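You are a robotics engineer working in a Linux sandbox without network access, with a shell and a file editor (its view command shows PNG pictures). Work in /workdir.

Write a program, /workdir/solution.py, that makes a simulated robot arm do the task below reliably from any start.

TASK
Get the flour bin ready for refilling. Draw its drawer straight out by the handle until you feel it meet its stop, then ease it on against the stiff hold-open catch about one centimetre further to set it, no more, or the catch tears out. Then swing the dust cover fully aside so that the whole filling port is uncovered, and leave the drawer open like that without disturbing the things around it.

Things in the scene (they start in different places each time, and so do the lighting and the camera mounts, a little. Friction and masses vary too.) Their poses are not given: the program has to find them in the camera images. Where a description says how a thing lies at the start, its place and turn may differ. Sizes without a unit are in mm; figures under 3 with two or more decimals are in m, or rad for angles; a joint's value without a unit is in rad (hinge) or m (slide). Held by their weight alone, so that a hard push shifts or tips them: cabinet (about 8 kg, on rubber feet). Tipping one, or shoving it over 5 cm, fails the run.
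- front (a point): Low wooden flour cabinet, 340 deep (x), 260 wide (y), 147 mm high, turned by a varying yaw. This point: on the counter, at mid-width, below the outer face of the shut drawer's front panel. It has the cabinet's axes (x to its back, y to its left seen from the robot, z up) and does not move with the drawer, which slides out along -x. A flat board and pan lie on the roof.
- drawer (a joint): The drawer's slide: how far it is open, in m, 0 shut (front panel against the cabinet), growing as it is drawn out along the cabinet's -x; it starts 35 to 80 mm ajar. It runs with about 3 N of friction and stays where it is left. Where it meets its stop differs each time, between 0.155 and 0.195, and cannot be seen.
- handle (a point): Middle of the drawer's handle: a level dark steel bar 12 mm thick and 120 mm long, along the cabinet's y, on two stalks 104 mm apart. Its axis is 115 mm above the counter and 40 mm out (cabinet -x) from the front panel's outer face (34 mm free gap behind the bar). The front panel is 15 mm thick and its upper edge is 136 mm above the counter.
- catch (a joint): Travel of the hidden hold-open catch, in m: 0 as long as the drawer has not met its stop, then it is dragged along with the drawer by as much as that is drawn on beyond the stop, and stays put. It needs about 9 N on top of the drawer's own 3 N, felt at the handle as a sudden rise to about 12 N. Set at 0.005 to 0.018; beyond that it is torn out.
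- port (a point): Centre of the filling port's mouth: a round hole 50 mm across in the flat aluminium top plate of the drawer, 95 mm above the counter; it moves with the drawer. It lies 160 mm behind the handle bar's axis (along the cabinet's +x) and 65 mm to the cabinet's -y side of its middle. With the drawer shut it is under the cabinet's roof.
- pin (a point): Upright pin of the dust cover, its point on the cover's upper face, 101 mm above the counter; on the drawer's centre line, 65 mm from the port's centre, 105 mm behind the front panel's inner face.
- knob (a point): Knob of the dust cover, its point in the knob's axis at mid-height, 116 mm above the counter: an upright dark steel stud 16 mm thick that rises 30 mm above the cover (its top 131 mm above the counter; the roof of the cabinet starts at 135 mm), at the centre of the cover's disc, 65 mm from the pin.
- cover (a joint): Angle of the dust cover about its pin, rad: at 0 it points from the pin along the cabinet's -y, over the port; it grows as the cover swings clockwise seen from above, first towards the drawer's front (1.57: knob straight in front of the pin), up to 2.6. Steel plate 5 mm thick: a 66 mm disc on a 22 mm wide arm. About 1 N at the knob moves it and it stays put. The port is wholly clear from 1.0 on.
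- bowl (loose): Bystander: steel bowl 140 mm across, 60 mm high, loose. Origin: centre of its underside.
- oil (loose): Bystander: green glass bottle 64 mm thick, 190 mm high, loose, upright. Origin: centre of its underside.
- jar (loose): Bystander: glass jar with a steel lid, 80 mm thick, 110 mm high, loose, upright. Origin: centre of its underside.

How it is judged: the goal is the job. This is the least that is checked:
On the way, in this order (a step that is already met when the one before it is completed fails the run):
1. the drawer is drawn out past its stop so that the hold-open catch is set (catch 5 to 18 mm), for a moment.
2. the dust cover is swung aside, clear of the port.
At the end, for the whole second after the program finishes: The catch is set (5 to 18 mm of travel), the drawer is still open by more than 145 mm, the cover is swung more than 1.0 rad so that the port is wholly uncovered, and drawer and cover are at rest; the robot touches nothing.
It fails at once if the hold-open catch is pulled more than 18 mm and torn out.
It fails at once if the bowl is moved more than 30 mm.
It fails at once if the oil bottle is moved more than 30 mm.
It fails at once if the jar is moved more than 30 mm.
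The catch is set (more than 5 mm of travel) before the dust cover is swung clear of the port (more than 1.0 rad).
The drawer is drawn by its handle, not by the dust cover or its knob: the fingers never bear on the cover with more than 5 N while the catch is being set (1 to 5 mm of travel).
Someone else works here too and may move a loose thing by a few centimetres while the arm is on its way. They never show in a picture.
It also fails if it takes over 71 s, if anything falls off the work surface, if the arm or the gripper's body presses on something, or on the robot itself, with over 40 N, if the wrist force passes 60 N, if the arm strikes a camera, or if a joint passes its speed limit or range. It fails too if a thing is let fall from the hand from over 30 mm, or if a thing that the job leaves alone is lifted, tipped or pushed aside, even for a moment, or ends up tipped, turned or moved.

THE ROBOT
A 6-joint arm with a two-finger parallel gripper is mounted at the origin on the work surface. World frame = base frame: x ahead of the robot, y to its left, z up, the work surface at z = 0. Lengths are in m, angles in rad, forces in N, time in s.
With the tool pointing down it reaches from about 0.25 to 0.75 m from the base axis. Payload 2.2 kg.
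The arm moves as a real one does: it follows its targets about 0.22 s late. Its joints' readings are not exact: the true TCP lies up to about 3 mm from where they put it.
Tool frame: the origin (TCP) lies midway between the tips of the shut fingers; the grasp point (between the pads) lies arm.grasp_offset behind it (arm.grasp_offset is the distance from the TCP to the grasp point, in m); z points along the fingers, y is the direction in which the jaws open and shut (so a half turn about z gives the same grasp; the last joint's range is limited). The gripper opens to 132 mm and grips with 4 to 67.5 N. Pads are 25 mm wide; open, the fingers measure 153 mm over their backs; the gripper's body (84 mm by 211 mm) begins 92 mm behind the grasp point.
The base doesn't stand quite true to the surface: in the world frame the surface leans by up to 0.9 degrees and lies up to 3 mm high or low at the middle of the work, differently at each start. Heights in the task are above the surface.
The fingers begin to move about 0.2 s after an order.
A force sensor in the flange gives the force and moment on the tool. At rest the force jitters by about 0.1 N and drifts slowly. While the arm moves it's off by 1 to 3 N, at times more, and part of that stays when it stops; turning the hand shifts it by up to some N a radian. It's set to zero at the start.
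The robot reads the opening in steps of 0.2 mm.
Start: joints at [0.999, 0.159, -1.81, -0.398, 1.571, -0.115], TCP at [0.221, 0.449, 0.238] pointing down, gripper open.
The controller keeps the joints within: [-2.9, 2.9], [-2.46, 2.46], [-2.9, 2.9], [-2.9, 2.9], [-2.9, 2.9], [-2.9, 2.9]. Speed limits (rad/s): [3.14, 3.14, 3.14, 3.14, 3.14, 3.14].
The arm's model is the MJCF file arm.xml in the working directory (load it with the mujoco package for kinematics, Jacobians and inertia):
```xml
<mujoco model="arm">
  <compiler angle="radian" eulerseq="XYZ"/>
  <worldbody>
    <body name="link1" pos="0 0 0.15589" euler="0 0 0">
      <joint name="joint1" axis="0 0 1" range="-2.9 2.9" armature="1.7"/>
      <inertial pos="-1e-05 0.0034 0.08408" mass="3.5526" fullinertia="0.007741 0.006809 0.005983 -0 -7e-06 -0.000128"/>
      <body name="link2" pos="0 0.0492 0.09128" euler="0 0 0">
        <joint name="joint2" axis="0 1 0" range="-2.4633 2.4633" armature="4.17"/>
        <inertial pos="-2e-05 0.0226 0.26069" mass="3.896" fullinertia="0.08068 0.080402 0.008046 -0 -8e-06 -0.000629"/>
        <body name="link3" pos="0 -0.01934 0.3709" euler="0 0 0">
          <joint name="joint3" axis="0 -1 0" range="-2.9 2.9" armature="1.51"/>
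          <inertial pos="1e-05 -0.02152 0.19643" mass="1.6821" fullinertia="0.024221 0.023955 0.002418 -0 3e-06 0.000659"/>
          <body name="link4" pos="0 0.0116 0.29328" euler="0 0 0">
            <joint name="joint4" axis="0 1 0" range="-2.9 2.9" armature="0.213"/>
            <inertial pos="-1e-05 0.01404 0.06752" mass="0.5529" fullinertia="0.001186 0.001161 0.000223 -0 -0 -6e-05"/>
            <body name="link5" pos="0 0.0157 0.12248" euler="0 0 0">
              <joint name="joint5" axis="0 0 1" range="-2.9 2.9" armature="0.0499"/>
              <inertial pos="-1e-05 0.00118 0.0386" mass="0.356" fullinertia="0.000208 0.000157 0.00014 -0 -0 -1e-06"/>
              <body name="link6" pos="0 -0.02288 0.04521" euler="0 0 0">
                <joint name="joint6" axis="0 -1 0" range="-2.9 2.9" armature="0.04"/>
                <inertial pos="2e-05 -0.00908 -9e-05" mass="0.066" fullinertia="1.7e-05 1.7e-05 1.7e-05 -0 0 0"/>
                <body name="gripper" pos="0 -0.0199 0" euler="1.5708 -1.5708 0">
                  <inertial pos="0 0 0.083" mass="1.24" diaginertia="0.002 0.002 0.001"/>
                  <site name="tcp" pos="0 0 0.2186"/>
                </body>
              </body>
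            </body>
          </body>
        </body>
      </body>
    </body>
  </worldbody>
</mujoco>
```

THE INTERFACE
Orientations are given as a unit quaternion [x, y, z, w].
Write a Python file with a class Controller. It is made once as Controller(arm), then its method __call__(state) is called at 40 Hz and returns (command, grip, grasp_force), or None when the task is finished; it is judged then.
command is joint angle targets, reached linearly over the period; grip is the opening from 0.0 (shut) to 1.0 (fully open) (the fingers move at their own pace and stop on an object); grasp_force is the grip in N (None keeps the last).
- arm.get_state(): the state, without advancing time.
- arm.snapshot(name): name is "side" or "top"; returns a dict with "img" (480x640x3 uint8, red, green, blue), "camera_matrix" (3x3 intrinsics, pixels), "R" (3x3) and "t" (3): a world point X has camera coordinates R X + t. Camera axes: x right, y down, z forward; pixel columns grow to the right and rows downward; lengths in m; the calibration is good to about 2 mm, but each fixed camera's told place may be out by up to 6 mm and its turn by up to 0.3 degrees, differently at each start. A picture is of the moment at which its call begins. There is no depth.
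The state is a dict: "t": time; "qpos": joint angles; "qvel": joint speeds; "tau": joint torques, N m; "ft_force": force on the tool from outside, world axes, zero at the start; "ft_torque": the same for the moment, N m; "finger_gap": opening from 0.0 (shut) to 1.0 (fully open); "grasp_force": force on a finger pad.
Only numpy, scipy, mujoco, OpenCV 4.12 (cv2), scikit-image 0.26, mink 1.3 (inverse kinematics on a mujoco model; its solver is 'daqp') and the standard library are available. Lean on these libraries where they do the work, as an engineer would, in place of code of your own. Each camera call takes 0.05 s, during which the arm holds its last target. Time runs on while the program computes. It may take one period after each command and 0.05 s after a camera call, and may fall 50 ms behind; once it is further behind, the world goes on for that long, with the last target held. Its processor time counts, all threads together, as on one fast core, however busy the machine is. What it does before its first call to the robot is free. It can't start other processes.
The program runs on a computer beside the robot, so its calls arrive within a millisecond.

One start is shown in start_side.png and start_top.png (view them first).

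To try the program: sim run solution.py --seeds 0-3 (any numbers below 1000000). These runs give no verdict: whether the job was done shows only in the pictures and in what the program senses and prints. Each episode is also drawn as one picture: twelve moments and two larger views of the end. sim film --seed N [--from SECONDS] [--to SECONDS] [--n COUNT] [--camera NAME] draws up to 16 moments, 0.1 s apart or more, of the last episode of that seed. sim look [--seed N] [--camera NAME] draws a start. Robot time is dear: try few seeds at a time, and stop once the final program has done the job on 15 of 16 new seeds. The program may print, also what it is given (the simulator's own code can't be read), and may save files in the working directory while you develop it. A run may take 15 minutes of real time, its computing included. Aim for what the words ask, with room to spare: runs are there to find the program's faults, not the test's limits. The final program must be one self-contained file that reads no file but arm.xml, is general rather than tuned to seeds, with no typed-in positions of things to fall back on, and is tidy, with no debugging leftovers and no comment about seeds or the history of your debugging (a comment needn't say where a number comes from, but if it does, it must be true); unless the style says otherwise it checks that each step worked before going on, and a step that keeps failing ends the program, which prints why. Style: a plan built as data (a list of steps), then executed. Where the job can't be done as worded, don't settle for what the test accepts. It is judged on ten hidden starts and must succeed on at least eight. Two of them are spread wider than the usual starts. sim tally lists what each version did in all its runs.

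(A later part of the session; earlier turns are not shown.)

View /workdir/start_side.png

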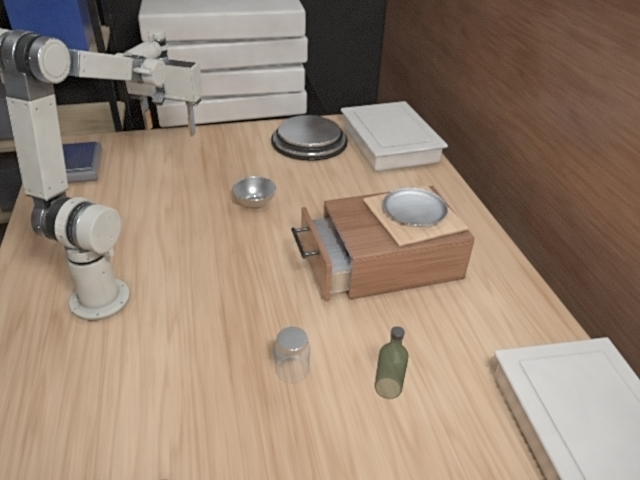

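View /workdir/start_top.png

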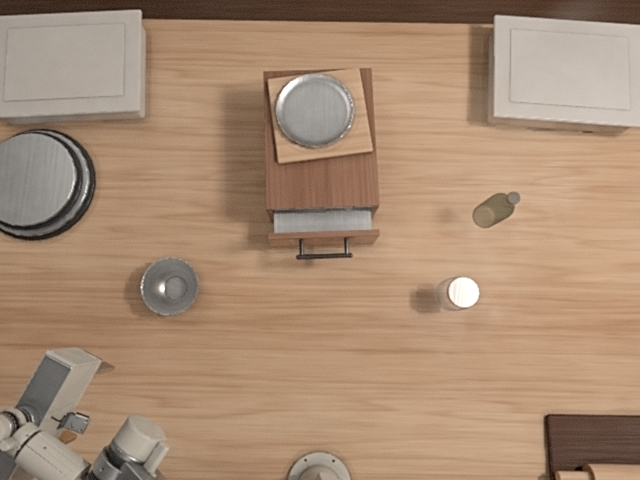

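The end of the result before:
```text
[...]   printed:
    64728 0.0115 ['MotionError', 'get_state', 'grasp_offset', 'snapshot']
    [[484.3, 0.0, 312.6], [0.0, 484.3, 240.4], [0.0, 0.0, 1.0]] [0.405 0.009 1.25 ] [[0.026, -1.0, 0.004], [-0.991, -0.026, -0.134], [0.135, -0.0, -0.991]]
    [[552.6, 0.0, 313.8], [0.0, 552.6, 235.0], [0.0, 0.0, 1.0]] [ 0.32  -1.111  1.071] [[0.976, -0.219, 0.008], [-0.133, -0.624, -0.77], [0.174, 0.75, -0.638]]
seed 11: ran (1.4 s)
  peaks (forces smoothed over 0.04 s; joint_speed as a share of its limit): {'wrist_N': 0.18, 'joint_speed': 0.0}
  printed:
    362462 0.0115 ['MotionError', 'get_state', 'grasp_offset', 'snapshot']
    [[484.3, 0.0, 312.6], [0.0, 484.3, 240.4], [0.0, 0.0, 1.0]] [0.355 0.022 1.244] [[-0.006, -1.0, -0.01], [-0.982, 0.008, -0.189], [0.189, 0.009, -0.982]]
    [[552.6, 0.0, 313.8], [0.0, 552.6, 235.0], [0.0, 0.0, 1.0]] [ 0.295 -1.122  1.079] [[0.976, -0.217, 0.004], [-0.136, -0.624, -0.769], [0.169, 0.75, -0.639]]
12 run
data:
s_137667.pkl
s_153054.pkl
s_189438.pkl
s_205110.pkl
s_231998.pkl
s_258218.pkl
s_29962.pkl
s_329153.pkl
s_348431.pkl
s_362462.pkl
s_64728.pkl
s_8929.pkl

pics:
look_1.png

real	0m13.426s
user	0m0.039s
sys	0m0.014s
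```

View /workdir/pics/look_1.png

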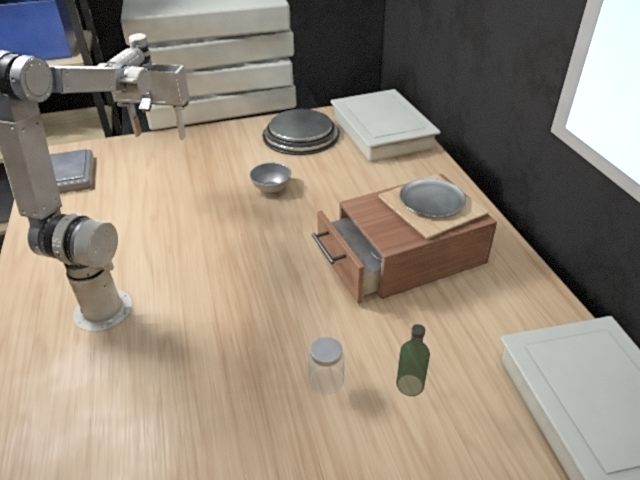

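```bash
cd /workdir; cat > tile.py <<'E'
import pickle,glob,cv2,numpy as np
D=[pickle.load(open(f,'rb')) for f in sorted(glob.glob('data/s_*.pkl'))]
for n in('top','side'):
    ims=[d[n]['img'][...,::-1] for d in D]
    cv2.imwrite(f'pics/t_{n}.png',np.vstack([np.hstack(ims[i:i+3]) for i in range(0,12,3)]))
ims=[cv2.resize(d['top']['img'][130:330,200:450,::-1],None,fx=2.5,fy=2.5,interpolation=cv2.INTER_CUBIC) for d in D]
cv2.imwrite(f'pics/t_z.png',np.vstack([np.hstack(ims[i:i+3]) for i in range(0,12,3)]))
E
python3 tile.py
```

View /workdir/pics/t_top.png

View /workdir/pics/t_side.png

View /workdir/pics/t_z.png

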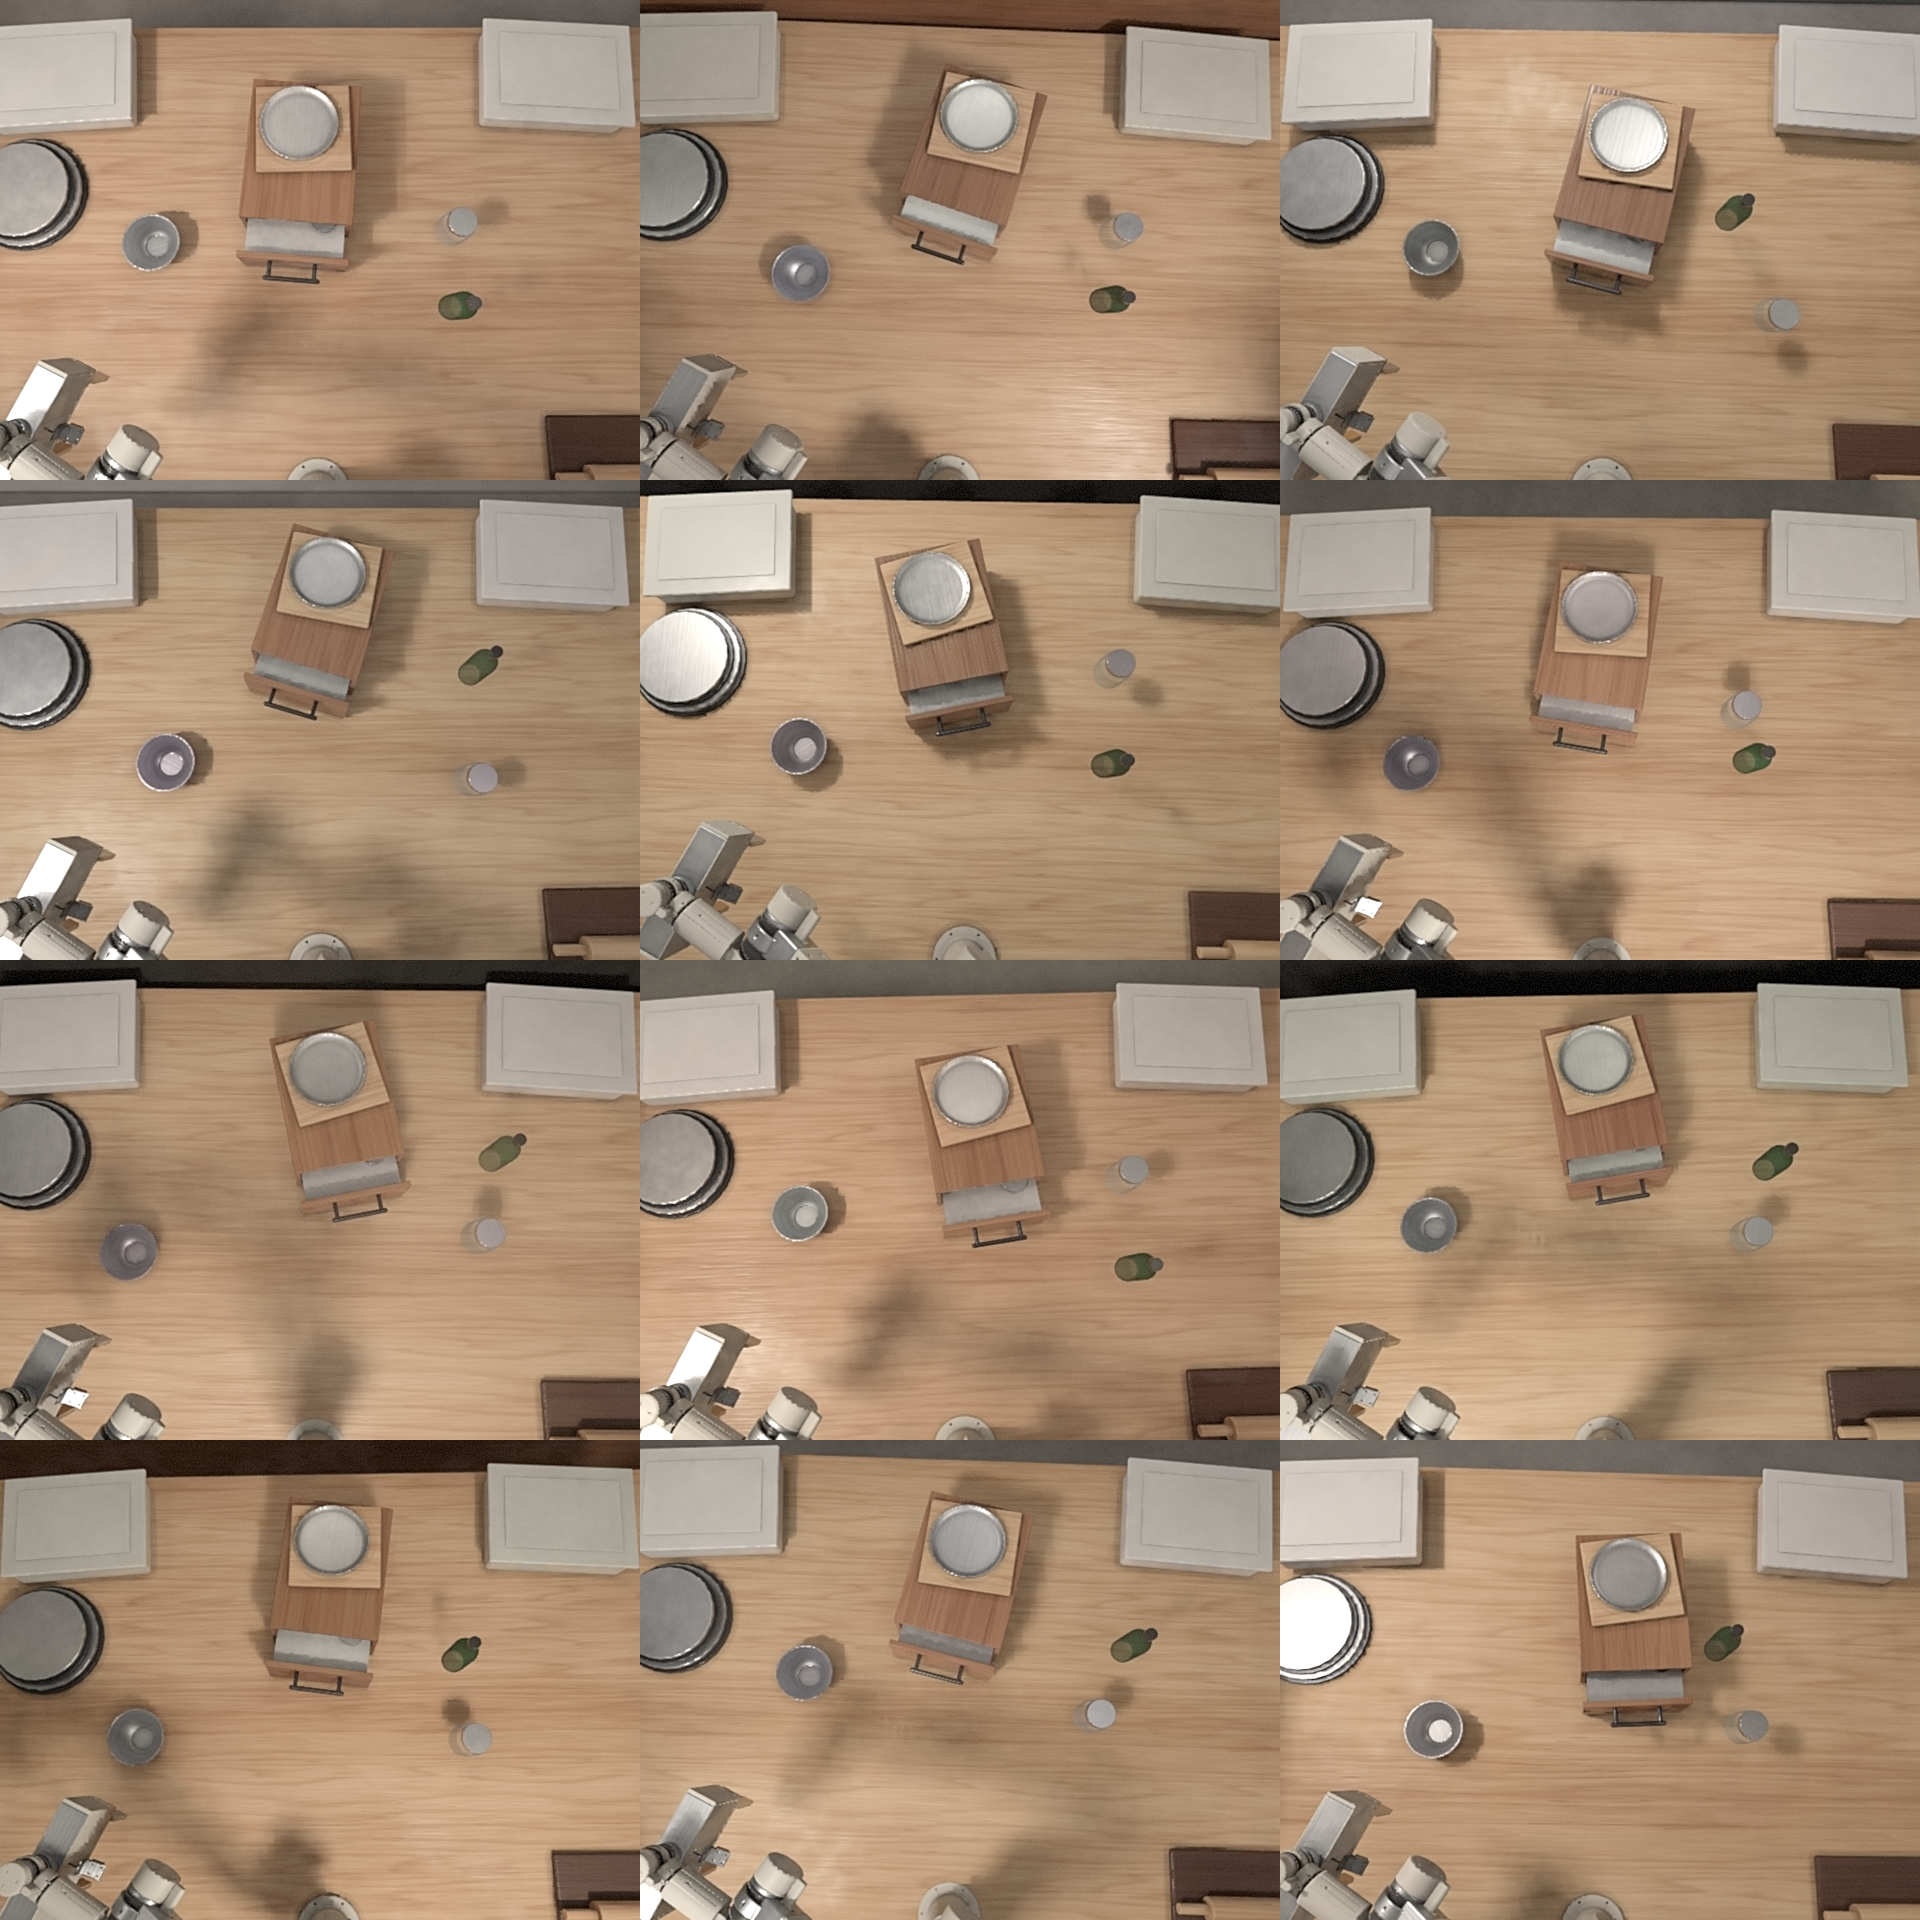

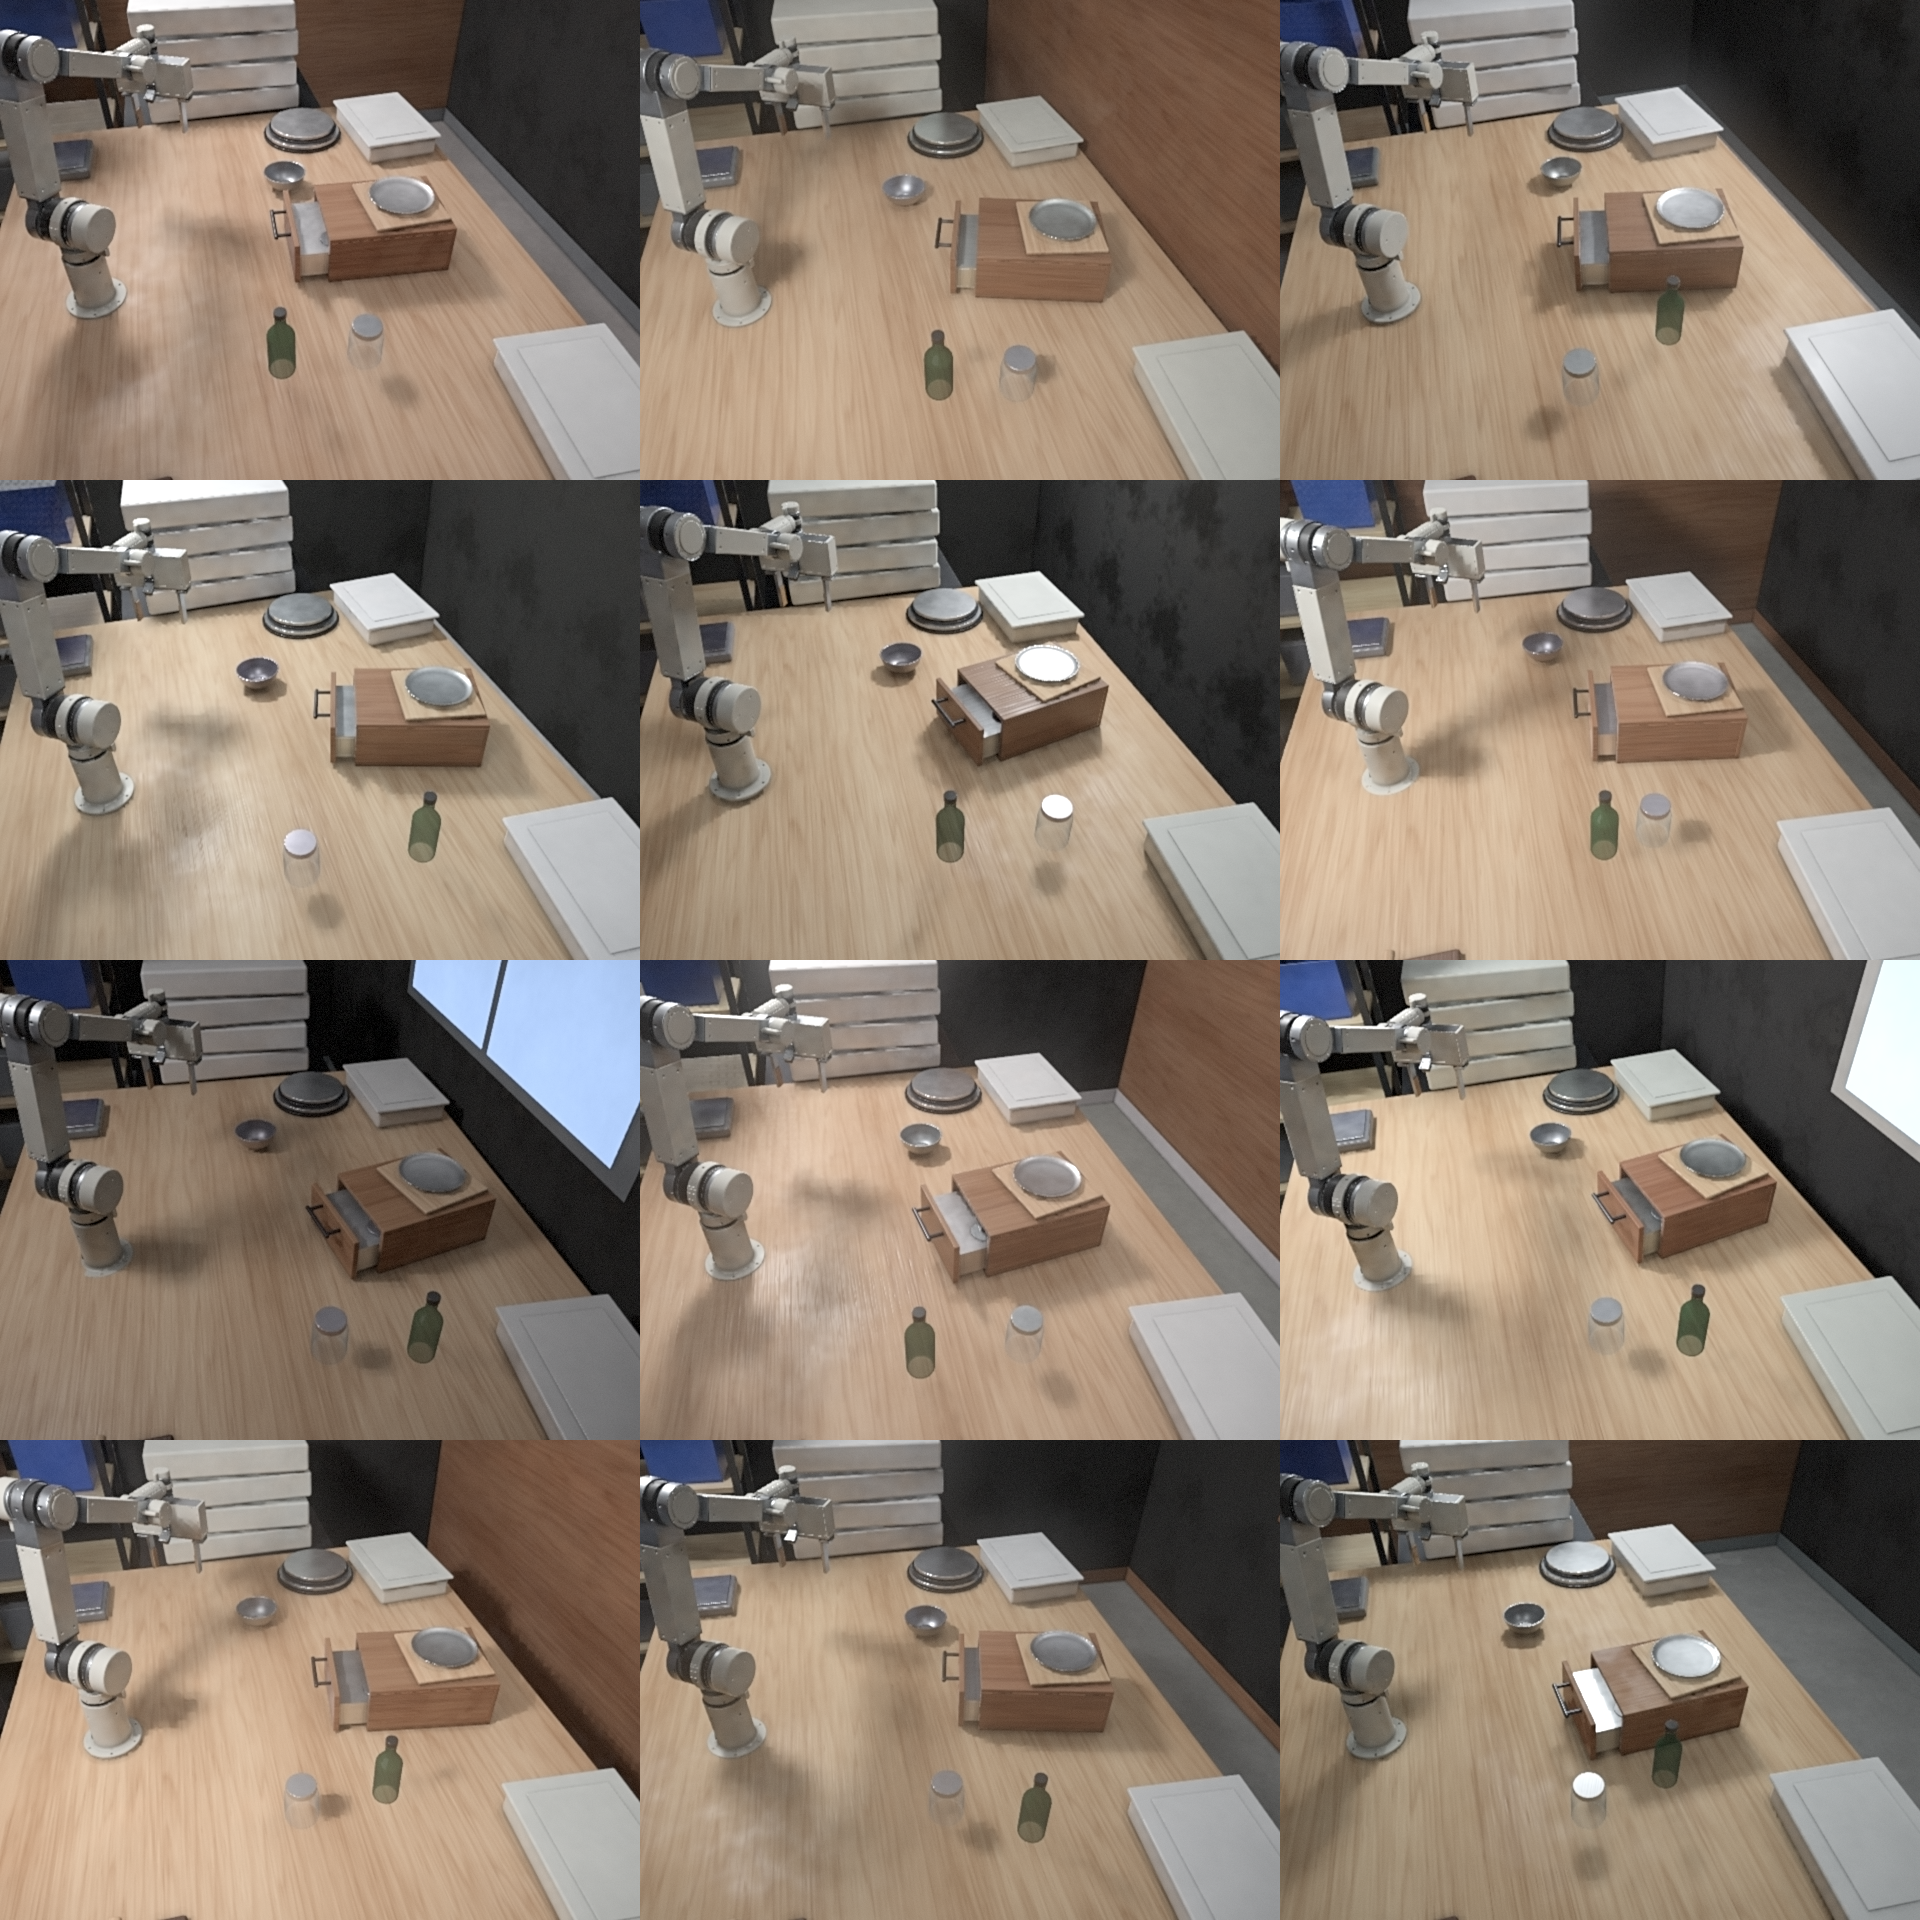

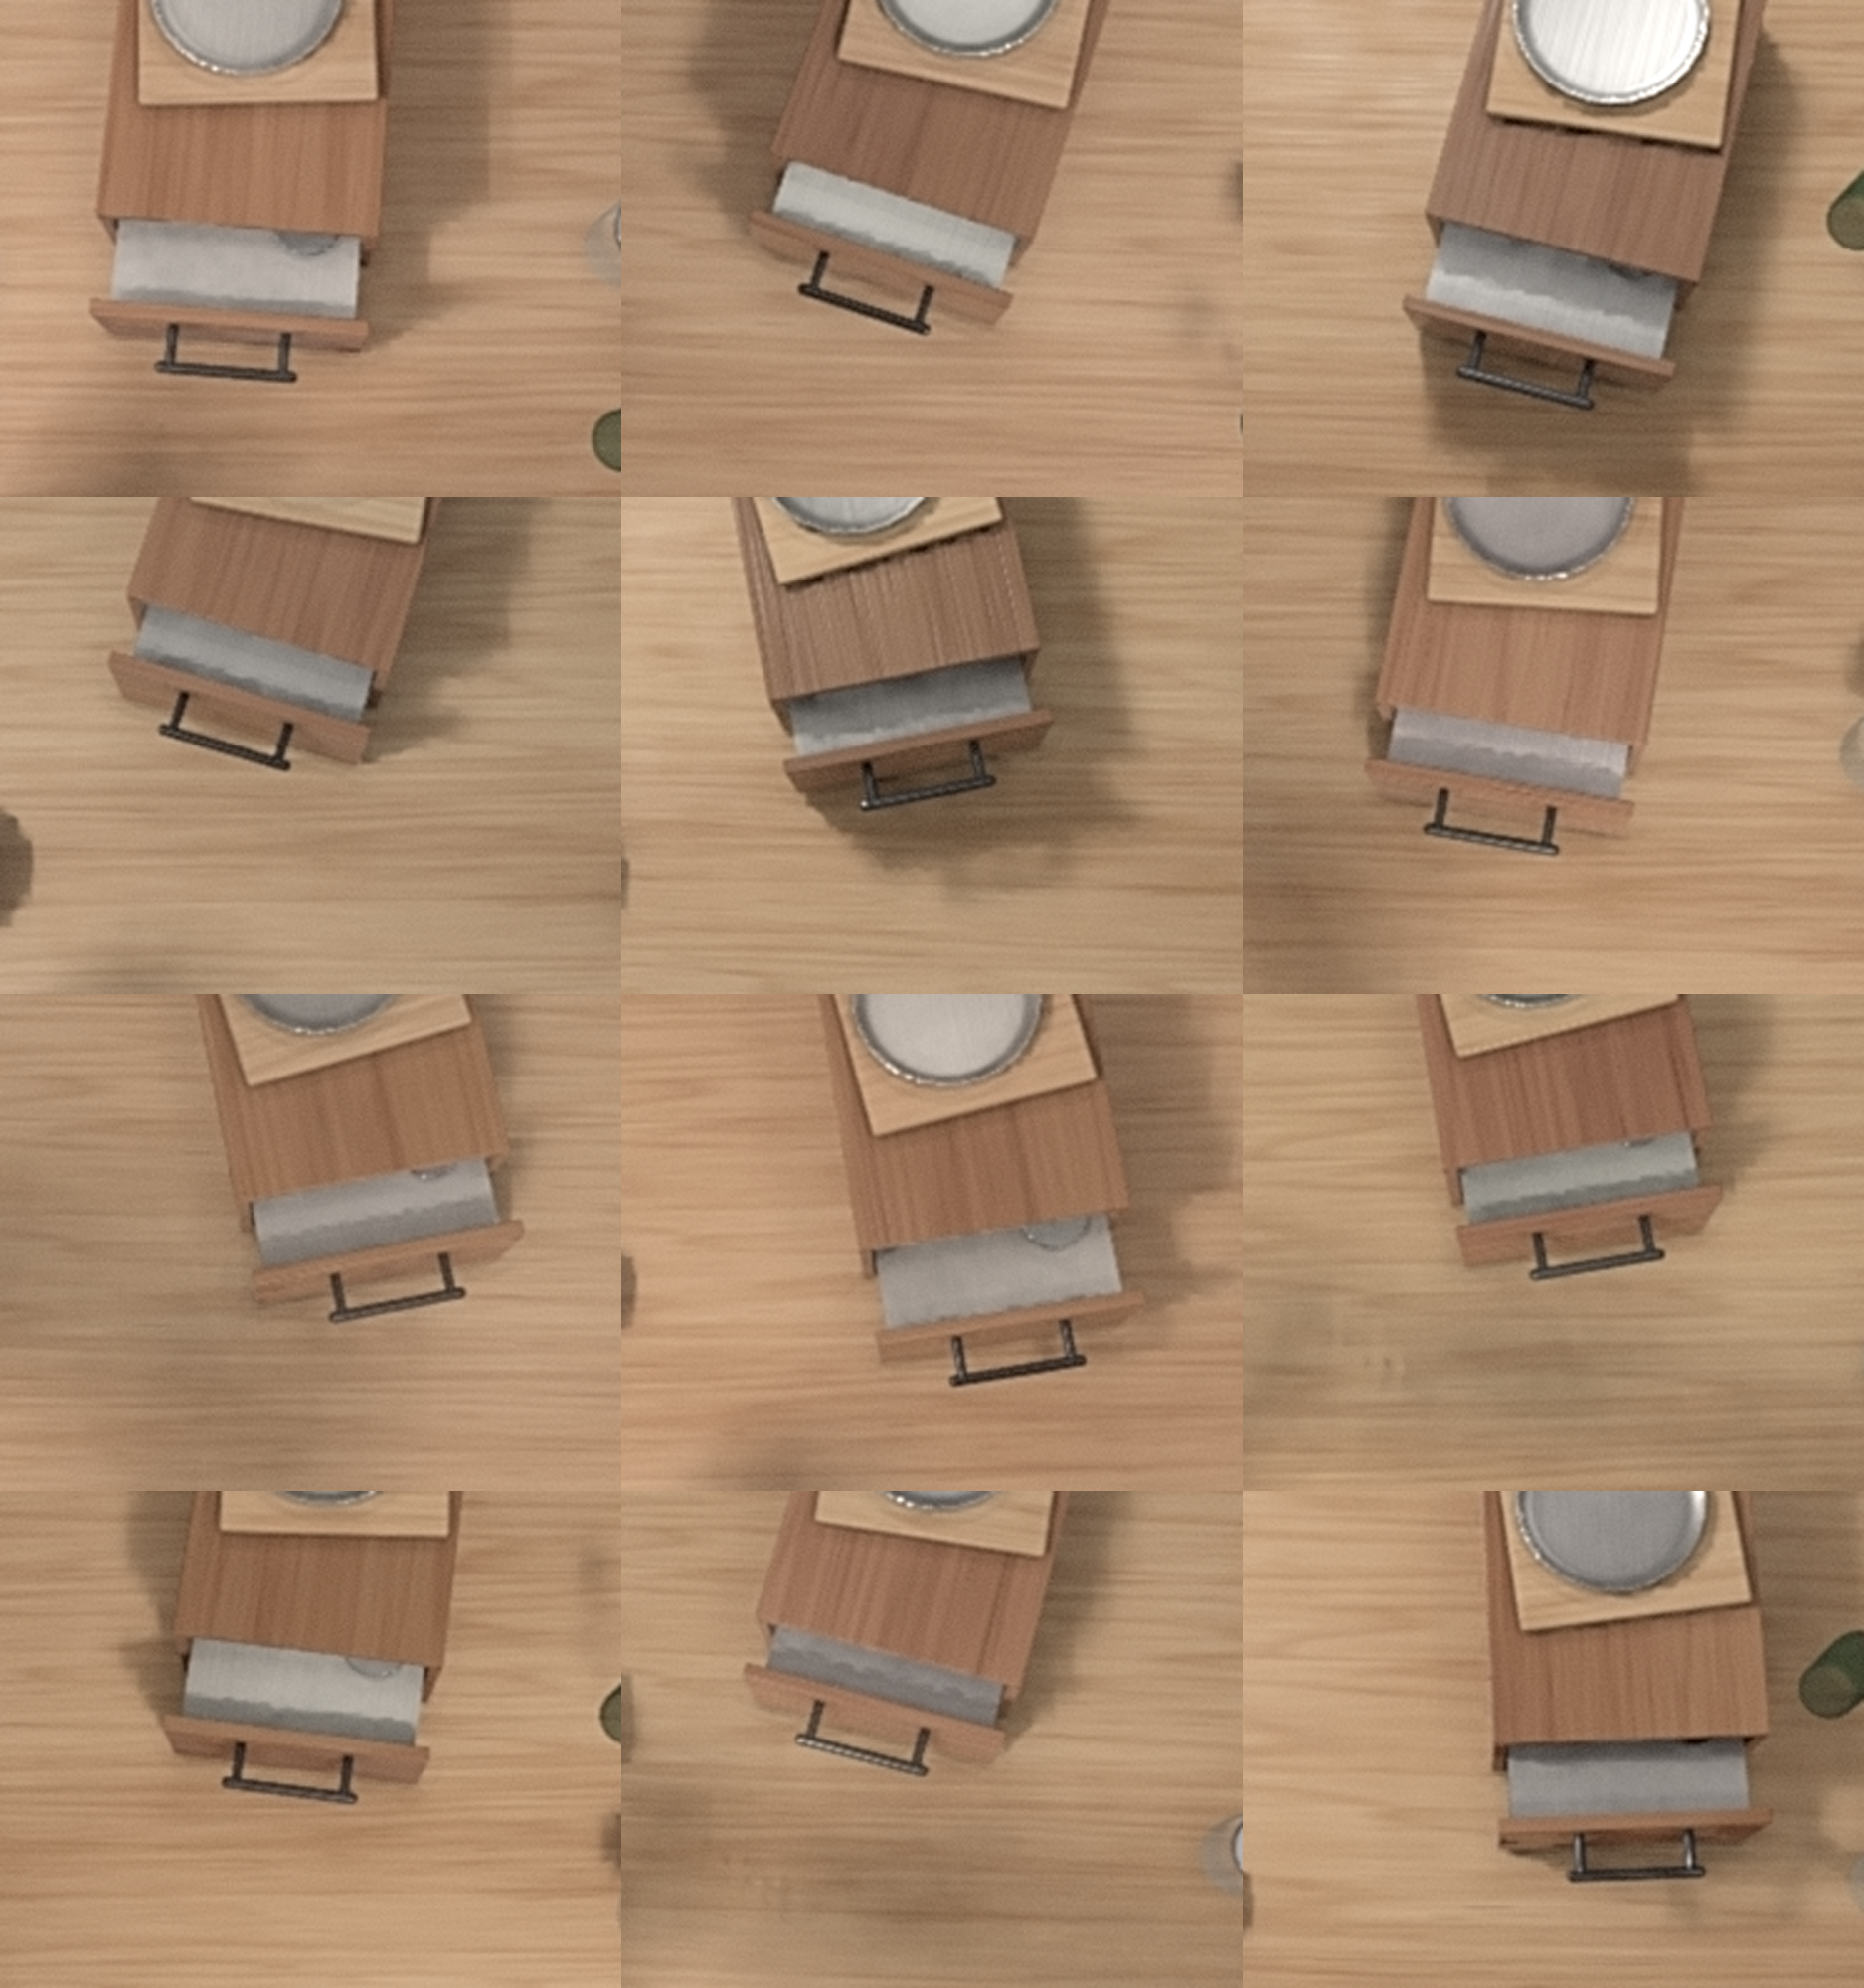

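```bash
cd /workdir; cat > vis.py <<'E'
import cv2, numpy as np
from scipy import ndimage, optimize
HANDLE_Z=.115; BAR_HALF=.06; STALK_Y=.052; PANEL_IN=.055; PANEL_TOP=.136; ROOF_TOP=.147

def frame(yaw):
    c, s = np.cos(yaw), np.sin(yaw)
    return np.array([[c, -s, 0], [s, c, 0], [0, 0, 1.0]])

def place(pose, local):
    return np.asarray(local) @ frame(pose[2]).T + [pose[0], pose[1], 0.0]

def grid(xs, ys, z):
    x, y = np.meshgrid(xs, ys, indexing="ij")
    return np.stack([x, y, np.full_like(x, z)], -1)

class View:
    def __init__(self, shot):
        self.K, self.R, self.t = (np.asarray(shot[k], float) for k in ("camera_matrix", "R", "t"))
        self.eye = -self.R.T @ self.t
        rgb = shot["img"].astype(np.float32) + 4.0
        self.light = np.log(rgb.max(2))
        self.warmth = (rgb[..., 0] - rgb[..., 2]) / (rgb[..., 0] + rgb[..., 2])
    def pixels(self, points):
        p = (points @ self.R.T + self.t) @ self.K.T
        return p[..., :2] / p[..., 2:]
    def sample(self, layer, points):
        uv = self.pixels(points)
        return ndimage.map_coordinates(layer, [uv[..., 1], uv[..., 0]], order=1, mode="nearest")

def handle_contrast(view, pose):
    rods = [(np.linspace([0, -.056, HANDLE_Z], [0, .056, HANDLE_Z], 24), 1)]
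    rods += [(np.linspace([.012, y, HANDLE_Z], [.034, y, HANDLE_Z], 8), 1) for y in (-STALK_Y, STALK_Y)]
    out=[]
    for rod,_ in rods:
        p = place(pose, rod)
        across = np.cross(p[-1] - p[0], p[0] - view.eye)
        across /= np.linalg.norm(across)
        v = view.sample(view.light, p + np.array([-.012,-.009, -.003, 0, .003, .009,.012])[:, None, None] * across)
        out.append(np.mean(v[[0,1,5,6]].mean(0) - v[2:5].mean(0)))
    return np.array(out)

def handle_candidates(view):
    res = 0.003
    xs, ys = np.arange(0.25, 0.90, res), np.arange(-0.5, 0.5, res)
    plan = view.sample(view.light, grid(xs, ys, HANDLE_Z))
    dark = cv2.morphologyEx(plan, cv2.MORPH_BLACKHAT, np.ones((9, 9), np.uint8))
    dark = np.minimum(dark,.8)
    span = np.arange(-28, 29) * res
    found = []
    for yaw in np.radians(np.arange(-48, 49, 4)):
        x, y, _ = np.moveaxis(grid(span, span, 0.0) @ frame(yaw), -1, 0)
        shape = ((abs(x) < .006) & (abs(y) < BAR_HALF)) | ((x > 0) & (x < .04) & (abs(abs(y) - STALK_Y) < .005))
        score = cv2.matchTemplate(dark, cv2.GaussianBlur(shape.astype(np.float32), (0, 0), 1), cv2.TM_CCOEFF_NORMED)
        _, best, _, (j, i) = cv2.minMaxLoc(score)
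        found.append((best, xs[i + 28], ys[j + 28], yaw))
    return sorted(found, reverse=True)

def refine(f, x0, steps):
    r = optimize.minimize(lambda u: -f(x0 + u * steps), np.zeros(len(steps)), method="Nelder-Mead",
        options=dict(initial_simplex=np.vstack([np.zeros(len(steps)), np.eye(len(steps))]), xatol=.03, fatol=1e-3))
    return x0 + r.x * steps

def edge(view, pose, xs, z, sign):
    ys = np.linspace(-.095, .095, 39)
    w = view.sample(view.warmth, place(pose, grid(xs, ys, z)))
    g = sign * ndimage.gaussian_filter(w, (4, 1), order=(1, 0))
    at = xs[g.argmax(0)]
    from scipy import stats
    slope, off = stats.siegelslopes(at, ys)
    ok = abs(at - off - slope * ys) < .002
    slope, off = np.polyfit(ys[ok], at[ok], 1)
    return off, -np.arctan(slope), ok.mean()
E
cat > tv.py <<'E'
import pickle,glob,time
from vis import *
np.set_printoptions(precision=4,suppress=True,linewidth=200)
for f in sorted(glob.glob('data/s_*.pkl')):
    d=pickle.load(open(f,'rb')); t=time.time()
    top,side=View(d['top']),View(d['side'])
    c=handle_candidates(top); b=c[0]
    other=[k[0] for k in c if np.hypot(k[1]-b[1],k[2]-b[2])>.03]
    p=refine(lambda p:handle_contrast(top,p)@[2,1,1],np.array(b[1:]),np.array([.002,.002,.02]))
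    e1=edge(top,p,np.arange(.04,.075,.0005),PANEL_TOP,-1)
    e2=edge(top,p,np.arange(.07,.29,.0005),ROOF_TOP,1)
    g=grid(np.arange(-.024,.025,.004),np.arange(-.024,.025,.004),0).reshape(-1,3)[:,:2]+p[:2]
    fs=lambda q:handle_contrast(side,[*q,p[2]])@[2,1,1]
    q=refine(fs,max(g,key=fs),np.array([.002,.002]))
    print('%.2f %.2f'%(b[0],max(other+[0])),p,handle_contrast(top,p).round(2),'e1 %.4f %.2f %.2f'%(e1[0],np.degrees(e1[1]),e1[2]),'e2 %.4f %.2f %.2f'%(e2[0]-.055,np.degrees(e2[1]),e2[2]),(q-p[:2])*1e3,handle_contrast(side,[*q,p[2]]).round(2),'%.2f'%(time.time()-t))
import mujoco
m=mujoco.MjModel.from_xml_path('arm.xml');dd=mujoco.MjData(m);dd.qpos[:]=d['st']['qpos'];mujoco.mj_forward(m,dd);print(dd.site_xpos,dd.site_xmat.reshape(3,3),d['st'])
im=np.hstack([cv2.resize(d['side']['img'][10:150,90:230,::-1],None,fx=6,fy=6,interpolation=cv2.INTER_CUBIC),cv2.resize(d['top']['img'][340:480,0:140,::-1],None,fx=6,fy=6,interpolation=cv2.INTER_CUBIC)]);cv2.imwrite('pics/g.png',im)
E
python3 tv.py
```

View /workdir/pics/g.png

```text
0.84 0.44 [ 0.4893  0.0602 -0.0849] [0.7  0.59 0.61] e1 0.0552 -0.06 1.00 e2 0.0740 -1.00 1.00 [-6.534   1.4436] [0.43 0.7  0.72] 0.57
0.92 0.47 [ 0.5427  0.037  -0.2933] [0.96 0.76 0.77] e1 0.0548 0.11 1.00 e2 0.0522 -0.52 1.00 [-1.3355 -5.7998] [0.76 0.38 0.47] 0.19
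0.69 0.58 [ 0.4676  0.0276 -0.1915] [0.26 0.45 0.32] e1 0.0543 -2.04 0.92 e2 0.1858 3.41 0.79 [-2.2066  5.9221] [0.68 0.57 0.83] 0.20
0.89 0.54 [ 0.593   0.0648 -0.3151] [0.82 0.8  0.82] e1 0.0557 -0.06 1.00 e2 0.0498 0.27 1.00 [-0.4661  6.8898] [0.69 0.67 0.74] 0.20
0.75 0.58 [0.5388 0.0102 0.2064] [0.37 0.37 0.42] e1 0.0527 0.85 1.00 e2 0.1653 6.81 0.82 [ -3.6897 -13.3841] [0.45 0.45 0.43] 0.20
0.89 0.55 [ 0.5176  0.0616 -0.1514] [0.56 0.71 0.7 ] e1 0.0541 -0.61 1.00 e2 0.0489 -0.49 1.00 [-3.3376 -2.6104] [0.6  0.51 0.56] 0.20
0.91 0.33 [ 0.5518 -0.1004  0.2041] [0.59 0.62 0.58] e1 0.0558 0.16 1.00 e2 0.0634 -0.14 0.82 [7.2508 9.3127] [0.55 0.78 0.85] 0.20
0.89 0.48 [ 0.4882 -0.0879  0.1351] [0.88 0.49 0.55] e1 0.0549 0.01 1.00 e2 0.0752 -0.54 0.97 [-12.9961   1.7265] [0.16 0.46 0.51] 0.21
0.85 0.42 [ 0.5774 -0.0474  0.1491] [0.63 0.58 0.63] e1 0.0559 -0.24 1.00 e2 0.0519 0.23 1.00 [  6.7799 -15.3571] [0.2  0.62 0.64] 0.20
0.83 0.41 [ 0.5488  0.0239 -0.1295] [0.65 0.69 0.67] e1 0.0561 -0.47 1.00 e2 0.0737 -0.45 1.00 [6.536  3.1227] [0.54 0.49 0.56] 0.20
0.85 0.43 [ 0.5695  0.0472 -0.2222] [0.45 0.59 0.57] e1 0.0556 -0.70 1.00 e2 0.0402 -0.29 1.00 [-5.8786 12.1666] [0.52 0.44 0.53] 0.21
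0.80 0.49 [ 0.4792 -0.102   0.0456] [0.73 0.29 0.35] e1 0.0538 0.46 1.00 e2 0.0623 -0.17 0.85 [-1.771   2.9803] [0.23 0.46 0.54] 0.21
[[0.2203 0.4483 0.2376]] [[ 0.4411  0.8975 -0.0012]
 [ 0.8975 -0.4411 -0.0018]
 [-0.0021 -0.0002 -1.    ]] {'t': 0.0, 'qpos': array([ 0.9994,  0.1595, -1.8106, -0.3971,  1.5708, -0.1146]), 'qvel': array([-0.0011, -0.0015,  0.0024,  0.0006,  0.0017, -0.0026]), 'tau': array([ -0.0104, -23.2142,  16.3626,  -2.9808,  -0.0025,  -0.0039]), 'ft_force': array([0., 0., 0.]), 'ft_torque': array([-0.0001,  0.0009,  0.0007]), 'grasp_force': 0.0, 'finger_gap': 1.00074040495618}
```

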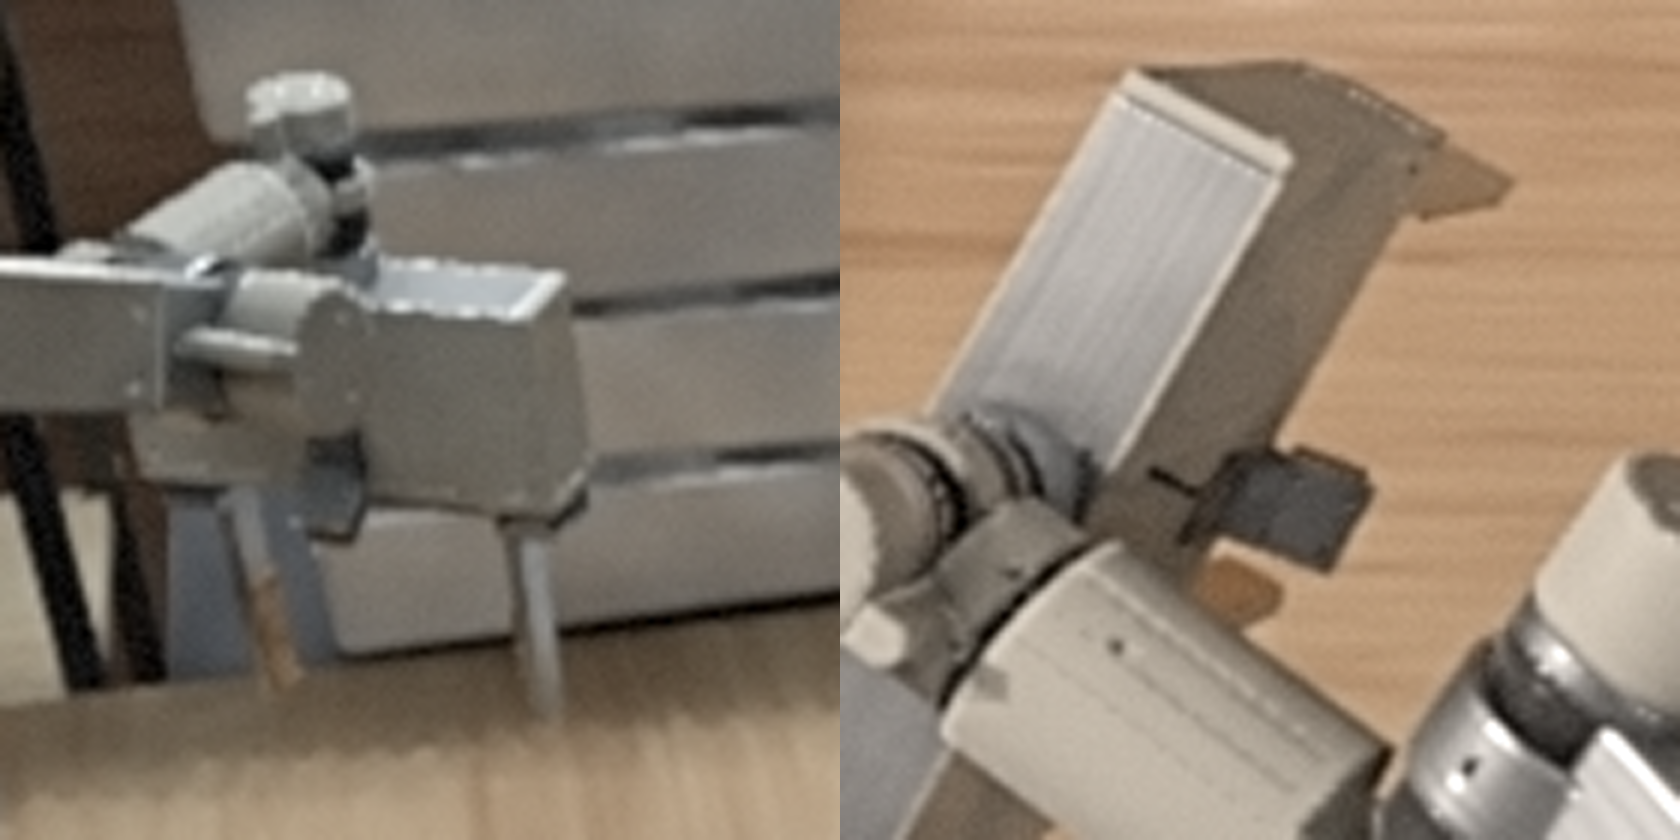

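```bash
cd /workdir; python3 - <<'E'
s=open('vis.py').read()
s=s.replace('''        self.light = np.log(rgb.max(2))
        self.warmth = (rgb[..., 0] - rgb[..., 2]) / (rgb[..., 0] + rgb[..., 2])
''','''        self.warmth = rgb[..., 0] - rgb[..., 2]
        self.light = .6*np.log(rgb[...,0])+.6*np.log(np.maximum(self.warmth,0)+15)
''')
s=s[:s.index('def edge')]+'''
from scipy import stats
def plate_edges(view, pose):
    ys = np.linspace(-.09, .09, 37)
    out=[]
    start=.04
    for z, sign in ((PANEL_TOP, -1), (ROOF_TOP, 1)):
        xs = np.arange(start, .30 if sign>0 else .075, .0005)
        w = view.sample(view.warmth, place(pose, grid(xs, ys, z)))
        g = sign * ndimage.gaussian_filter(w, (4, 1), order=(1, 0))
        prof = np.median(g,1)
        first = np.argmax(prof > .5*prof.max())
        lo=max(first-8,0)
        at = xs[lo+g[lo:first+20].argmax(0)]
        slope, off = stats.siegelslopes(at, ys)
        ok = abs(at - off - slope * ys) < .0015
        slope, off = np.polyfit(ys[ok], at[ok], 1)
        out.append((off, -np.arctan(slope), ok.mean(),prof.max()))
        start=off+.01
    return out
'''
open('vis.py','w').write(s)
s=open('tv.py').read()
s=s.replace("    e1=edge(top,p,np.arange(.04,.075,.0005),PANEL_TOP,-1)\n    e2=edge(top,p,np.arange(.07,.29,.0005),ROOF_TOP,1)","    e1,e2=plate_edges(top,p);print('%.1f %.1f'%(e1[3],e2[3]),end=' ')")
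s=s[:s.index('import mujoco')]
open('tv.py','w').write(s)
E
python3 tv.py
```

```text
2.3 2.3 0.89 0.55 [ 0.4893  0.0601 -0.0849] [0.76 0.64 0.64] e1 0.0543 -0.17 1.00 e2 0.0751 -0.48 1.00 [-6.9658  1.9325] [0.54 0.62 0.61] 0.19
2.0 1.8 0.95 0.48 [ 0.5427  0.037  -0.2943] [0.88 0.71 0.72] e1 0.0540 -0.05 1.00 e2 0.0519 -0.15 1.00 [-1.4038 -5.4954] [0.61 0.4  0.44] 0.19
1.9 1.9 0.90 0.57 [ 0.4692  0.0282 -0.2279] [0.47 0.56 0.51] e1 0.0538 -0.04 1.00 e2 0.0731 -0.29 1.00 [-3.9192  5.6342] [0.69 0.56 0.66] 0.18
2.1 2.0 0.94 0.54 [ 0.593   0.0648 -0.3141] [0.8  0.75 0.75] e1 0.0539 0.04 1.00 e2 0.0499 0.07 1.00 [-0.6346  7.8462] [0.67 0.6  0.62] 0.17
1.7 1.8 0.92 0.54 [0.5387 0.0103 0.2146] [0.51 0.49 0.51] e1 0.0532 0.41 1.00 e2 0.0528 0.32 1.00 [-2.0183 -9.3186] [0.49 0.48 0.5 ] 0.19
2.1 2.0 0.93 0.48 [ 0.5168  0.0617 -0.1518] [0.66 0.68 0.66] e1 0.0535 -0.33 1.00 e2 0.0497 -0.29 1.00 [-2.6754 -2.3895] [0.55 0.46 0.48] 0.19
2.0 2.0 0.93 0.36 [ 0.5515 -0.1005  0.2035] [0.59 0.57 0.54] e1 0.0543 -0.12 1.00 e2 0.0621 -0.10 1.00 [7.4373 9.5442] [0.59 0.71 0.7 ] 0.18
2.0 2.0 0.94 0.58 [ 0.4882 -0.088   0.1352] [0.85 0.58 0.62] e1 0.0539 -0.07 1.00 e2 0.0750 0.03 1.00 [-12.8582   2.5174] [0.43 0.49 0.49] 0.19
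2.2 2.1 0.93 0.45 [ 0.5774 -0.0473  0.1496] [0.7  0.64 0.64] e1 0.0539 -0.13 1.00 e2 0.0515 -0.40 1.00 [  6.1852 -15.0838] [0.52 0.65 0.61] 0.18
2.1 2.0 0.88 0.48 [ 0.5488  0.024  -0.1313] [0.7  0.67 0.65] e1 0.0537 -0.30 1.00 e2 0.0742 -0.48 1.00 [6.5812 3.1841] [0.49 0.43 0.47] 0.18
2.2 2.1 0.94 0.48 [ 0.5693  0.0474 -0.2266] [0.55 0.58 0.55] e1 0.0537 -0.33 1.00 e2 0.0389 -0.27 1.00 [-5.794  12.2308] [0.45 0.39 0.43] 0.19
2.3 2.3 0.90 0.51 [ 0.4791 -0.0985  0.0505] [0.76 0.42 0.43] e1 0.0538 0.19 1.00 e2 0.0664 -0.08 1.00 [2.9237 4.4565] [0.54 0.47 0.62] 0.17
```

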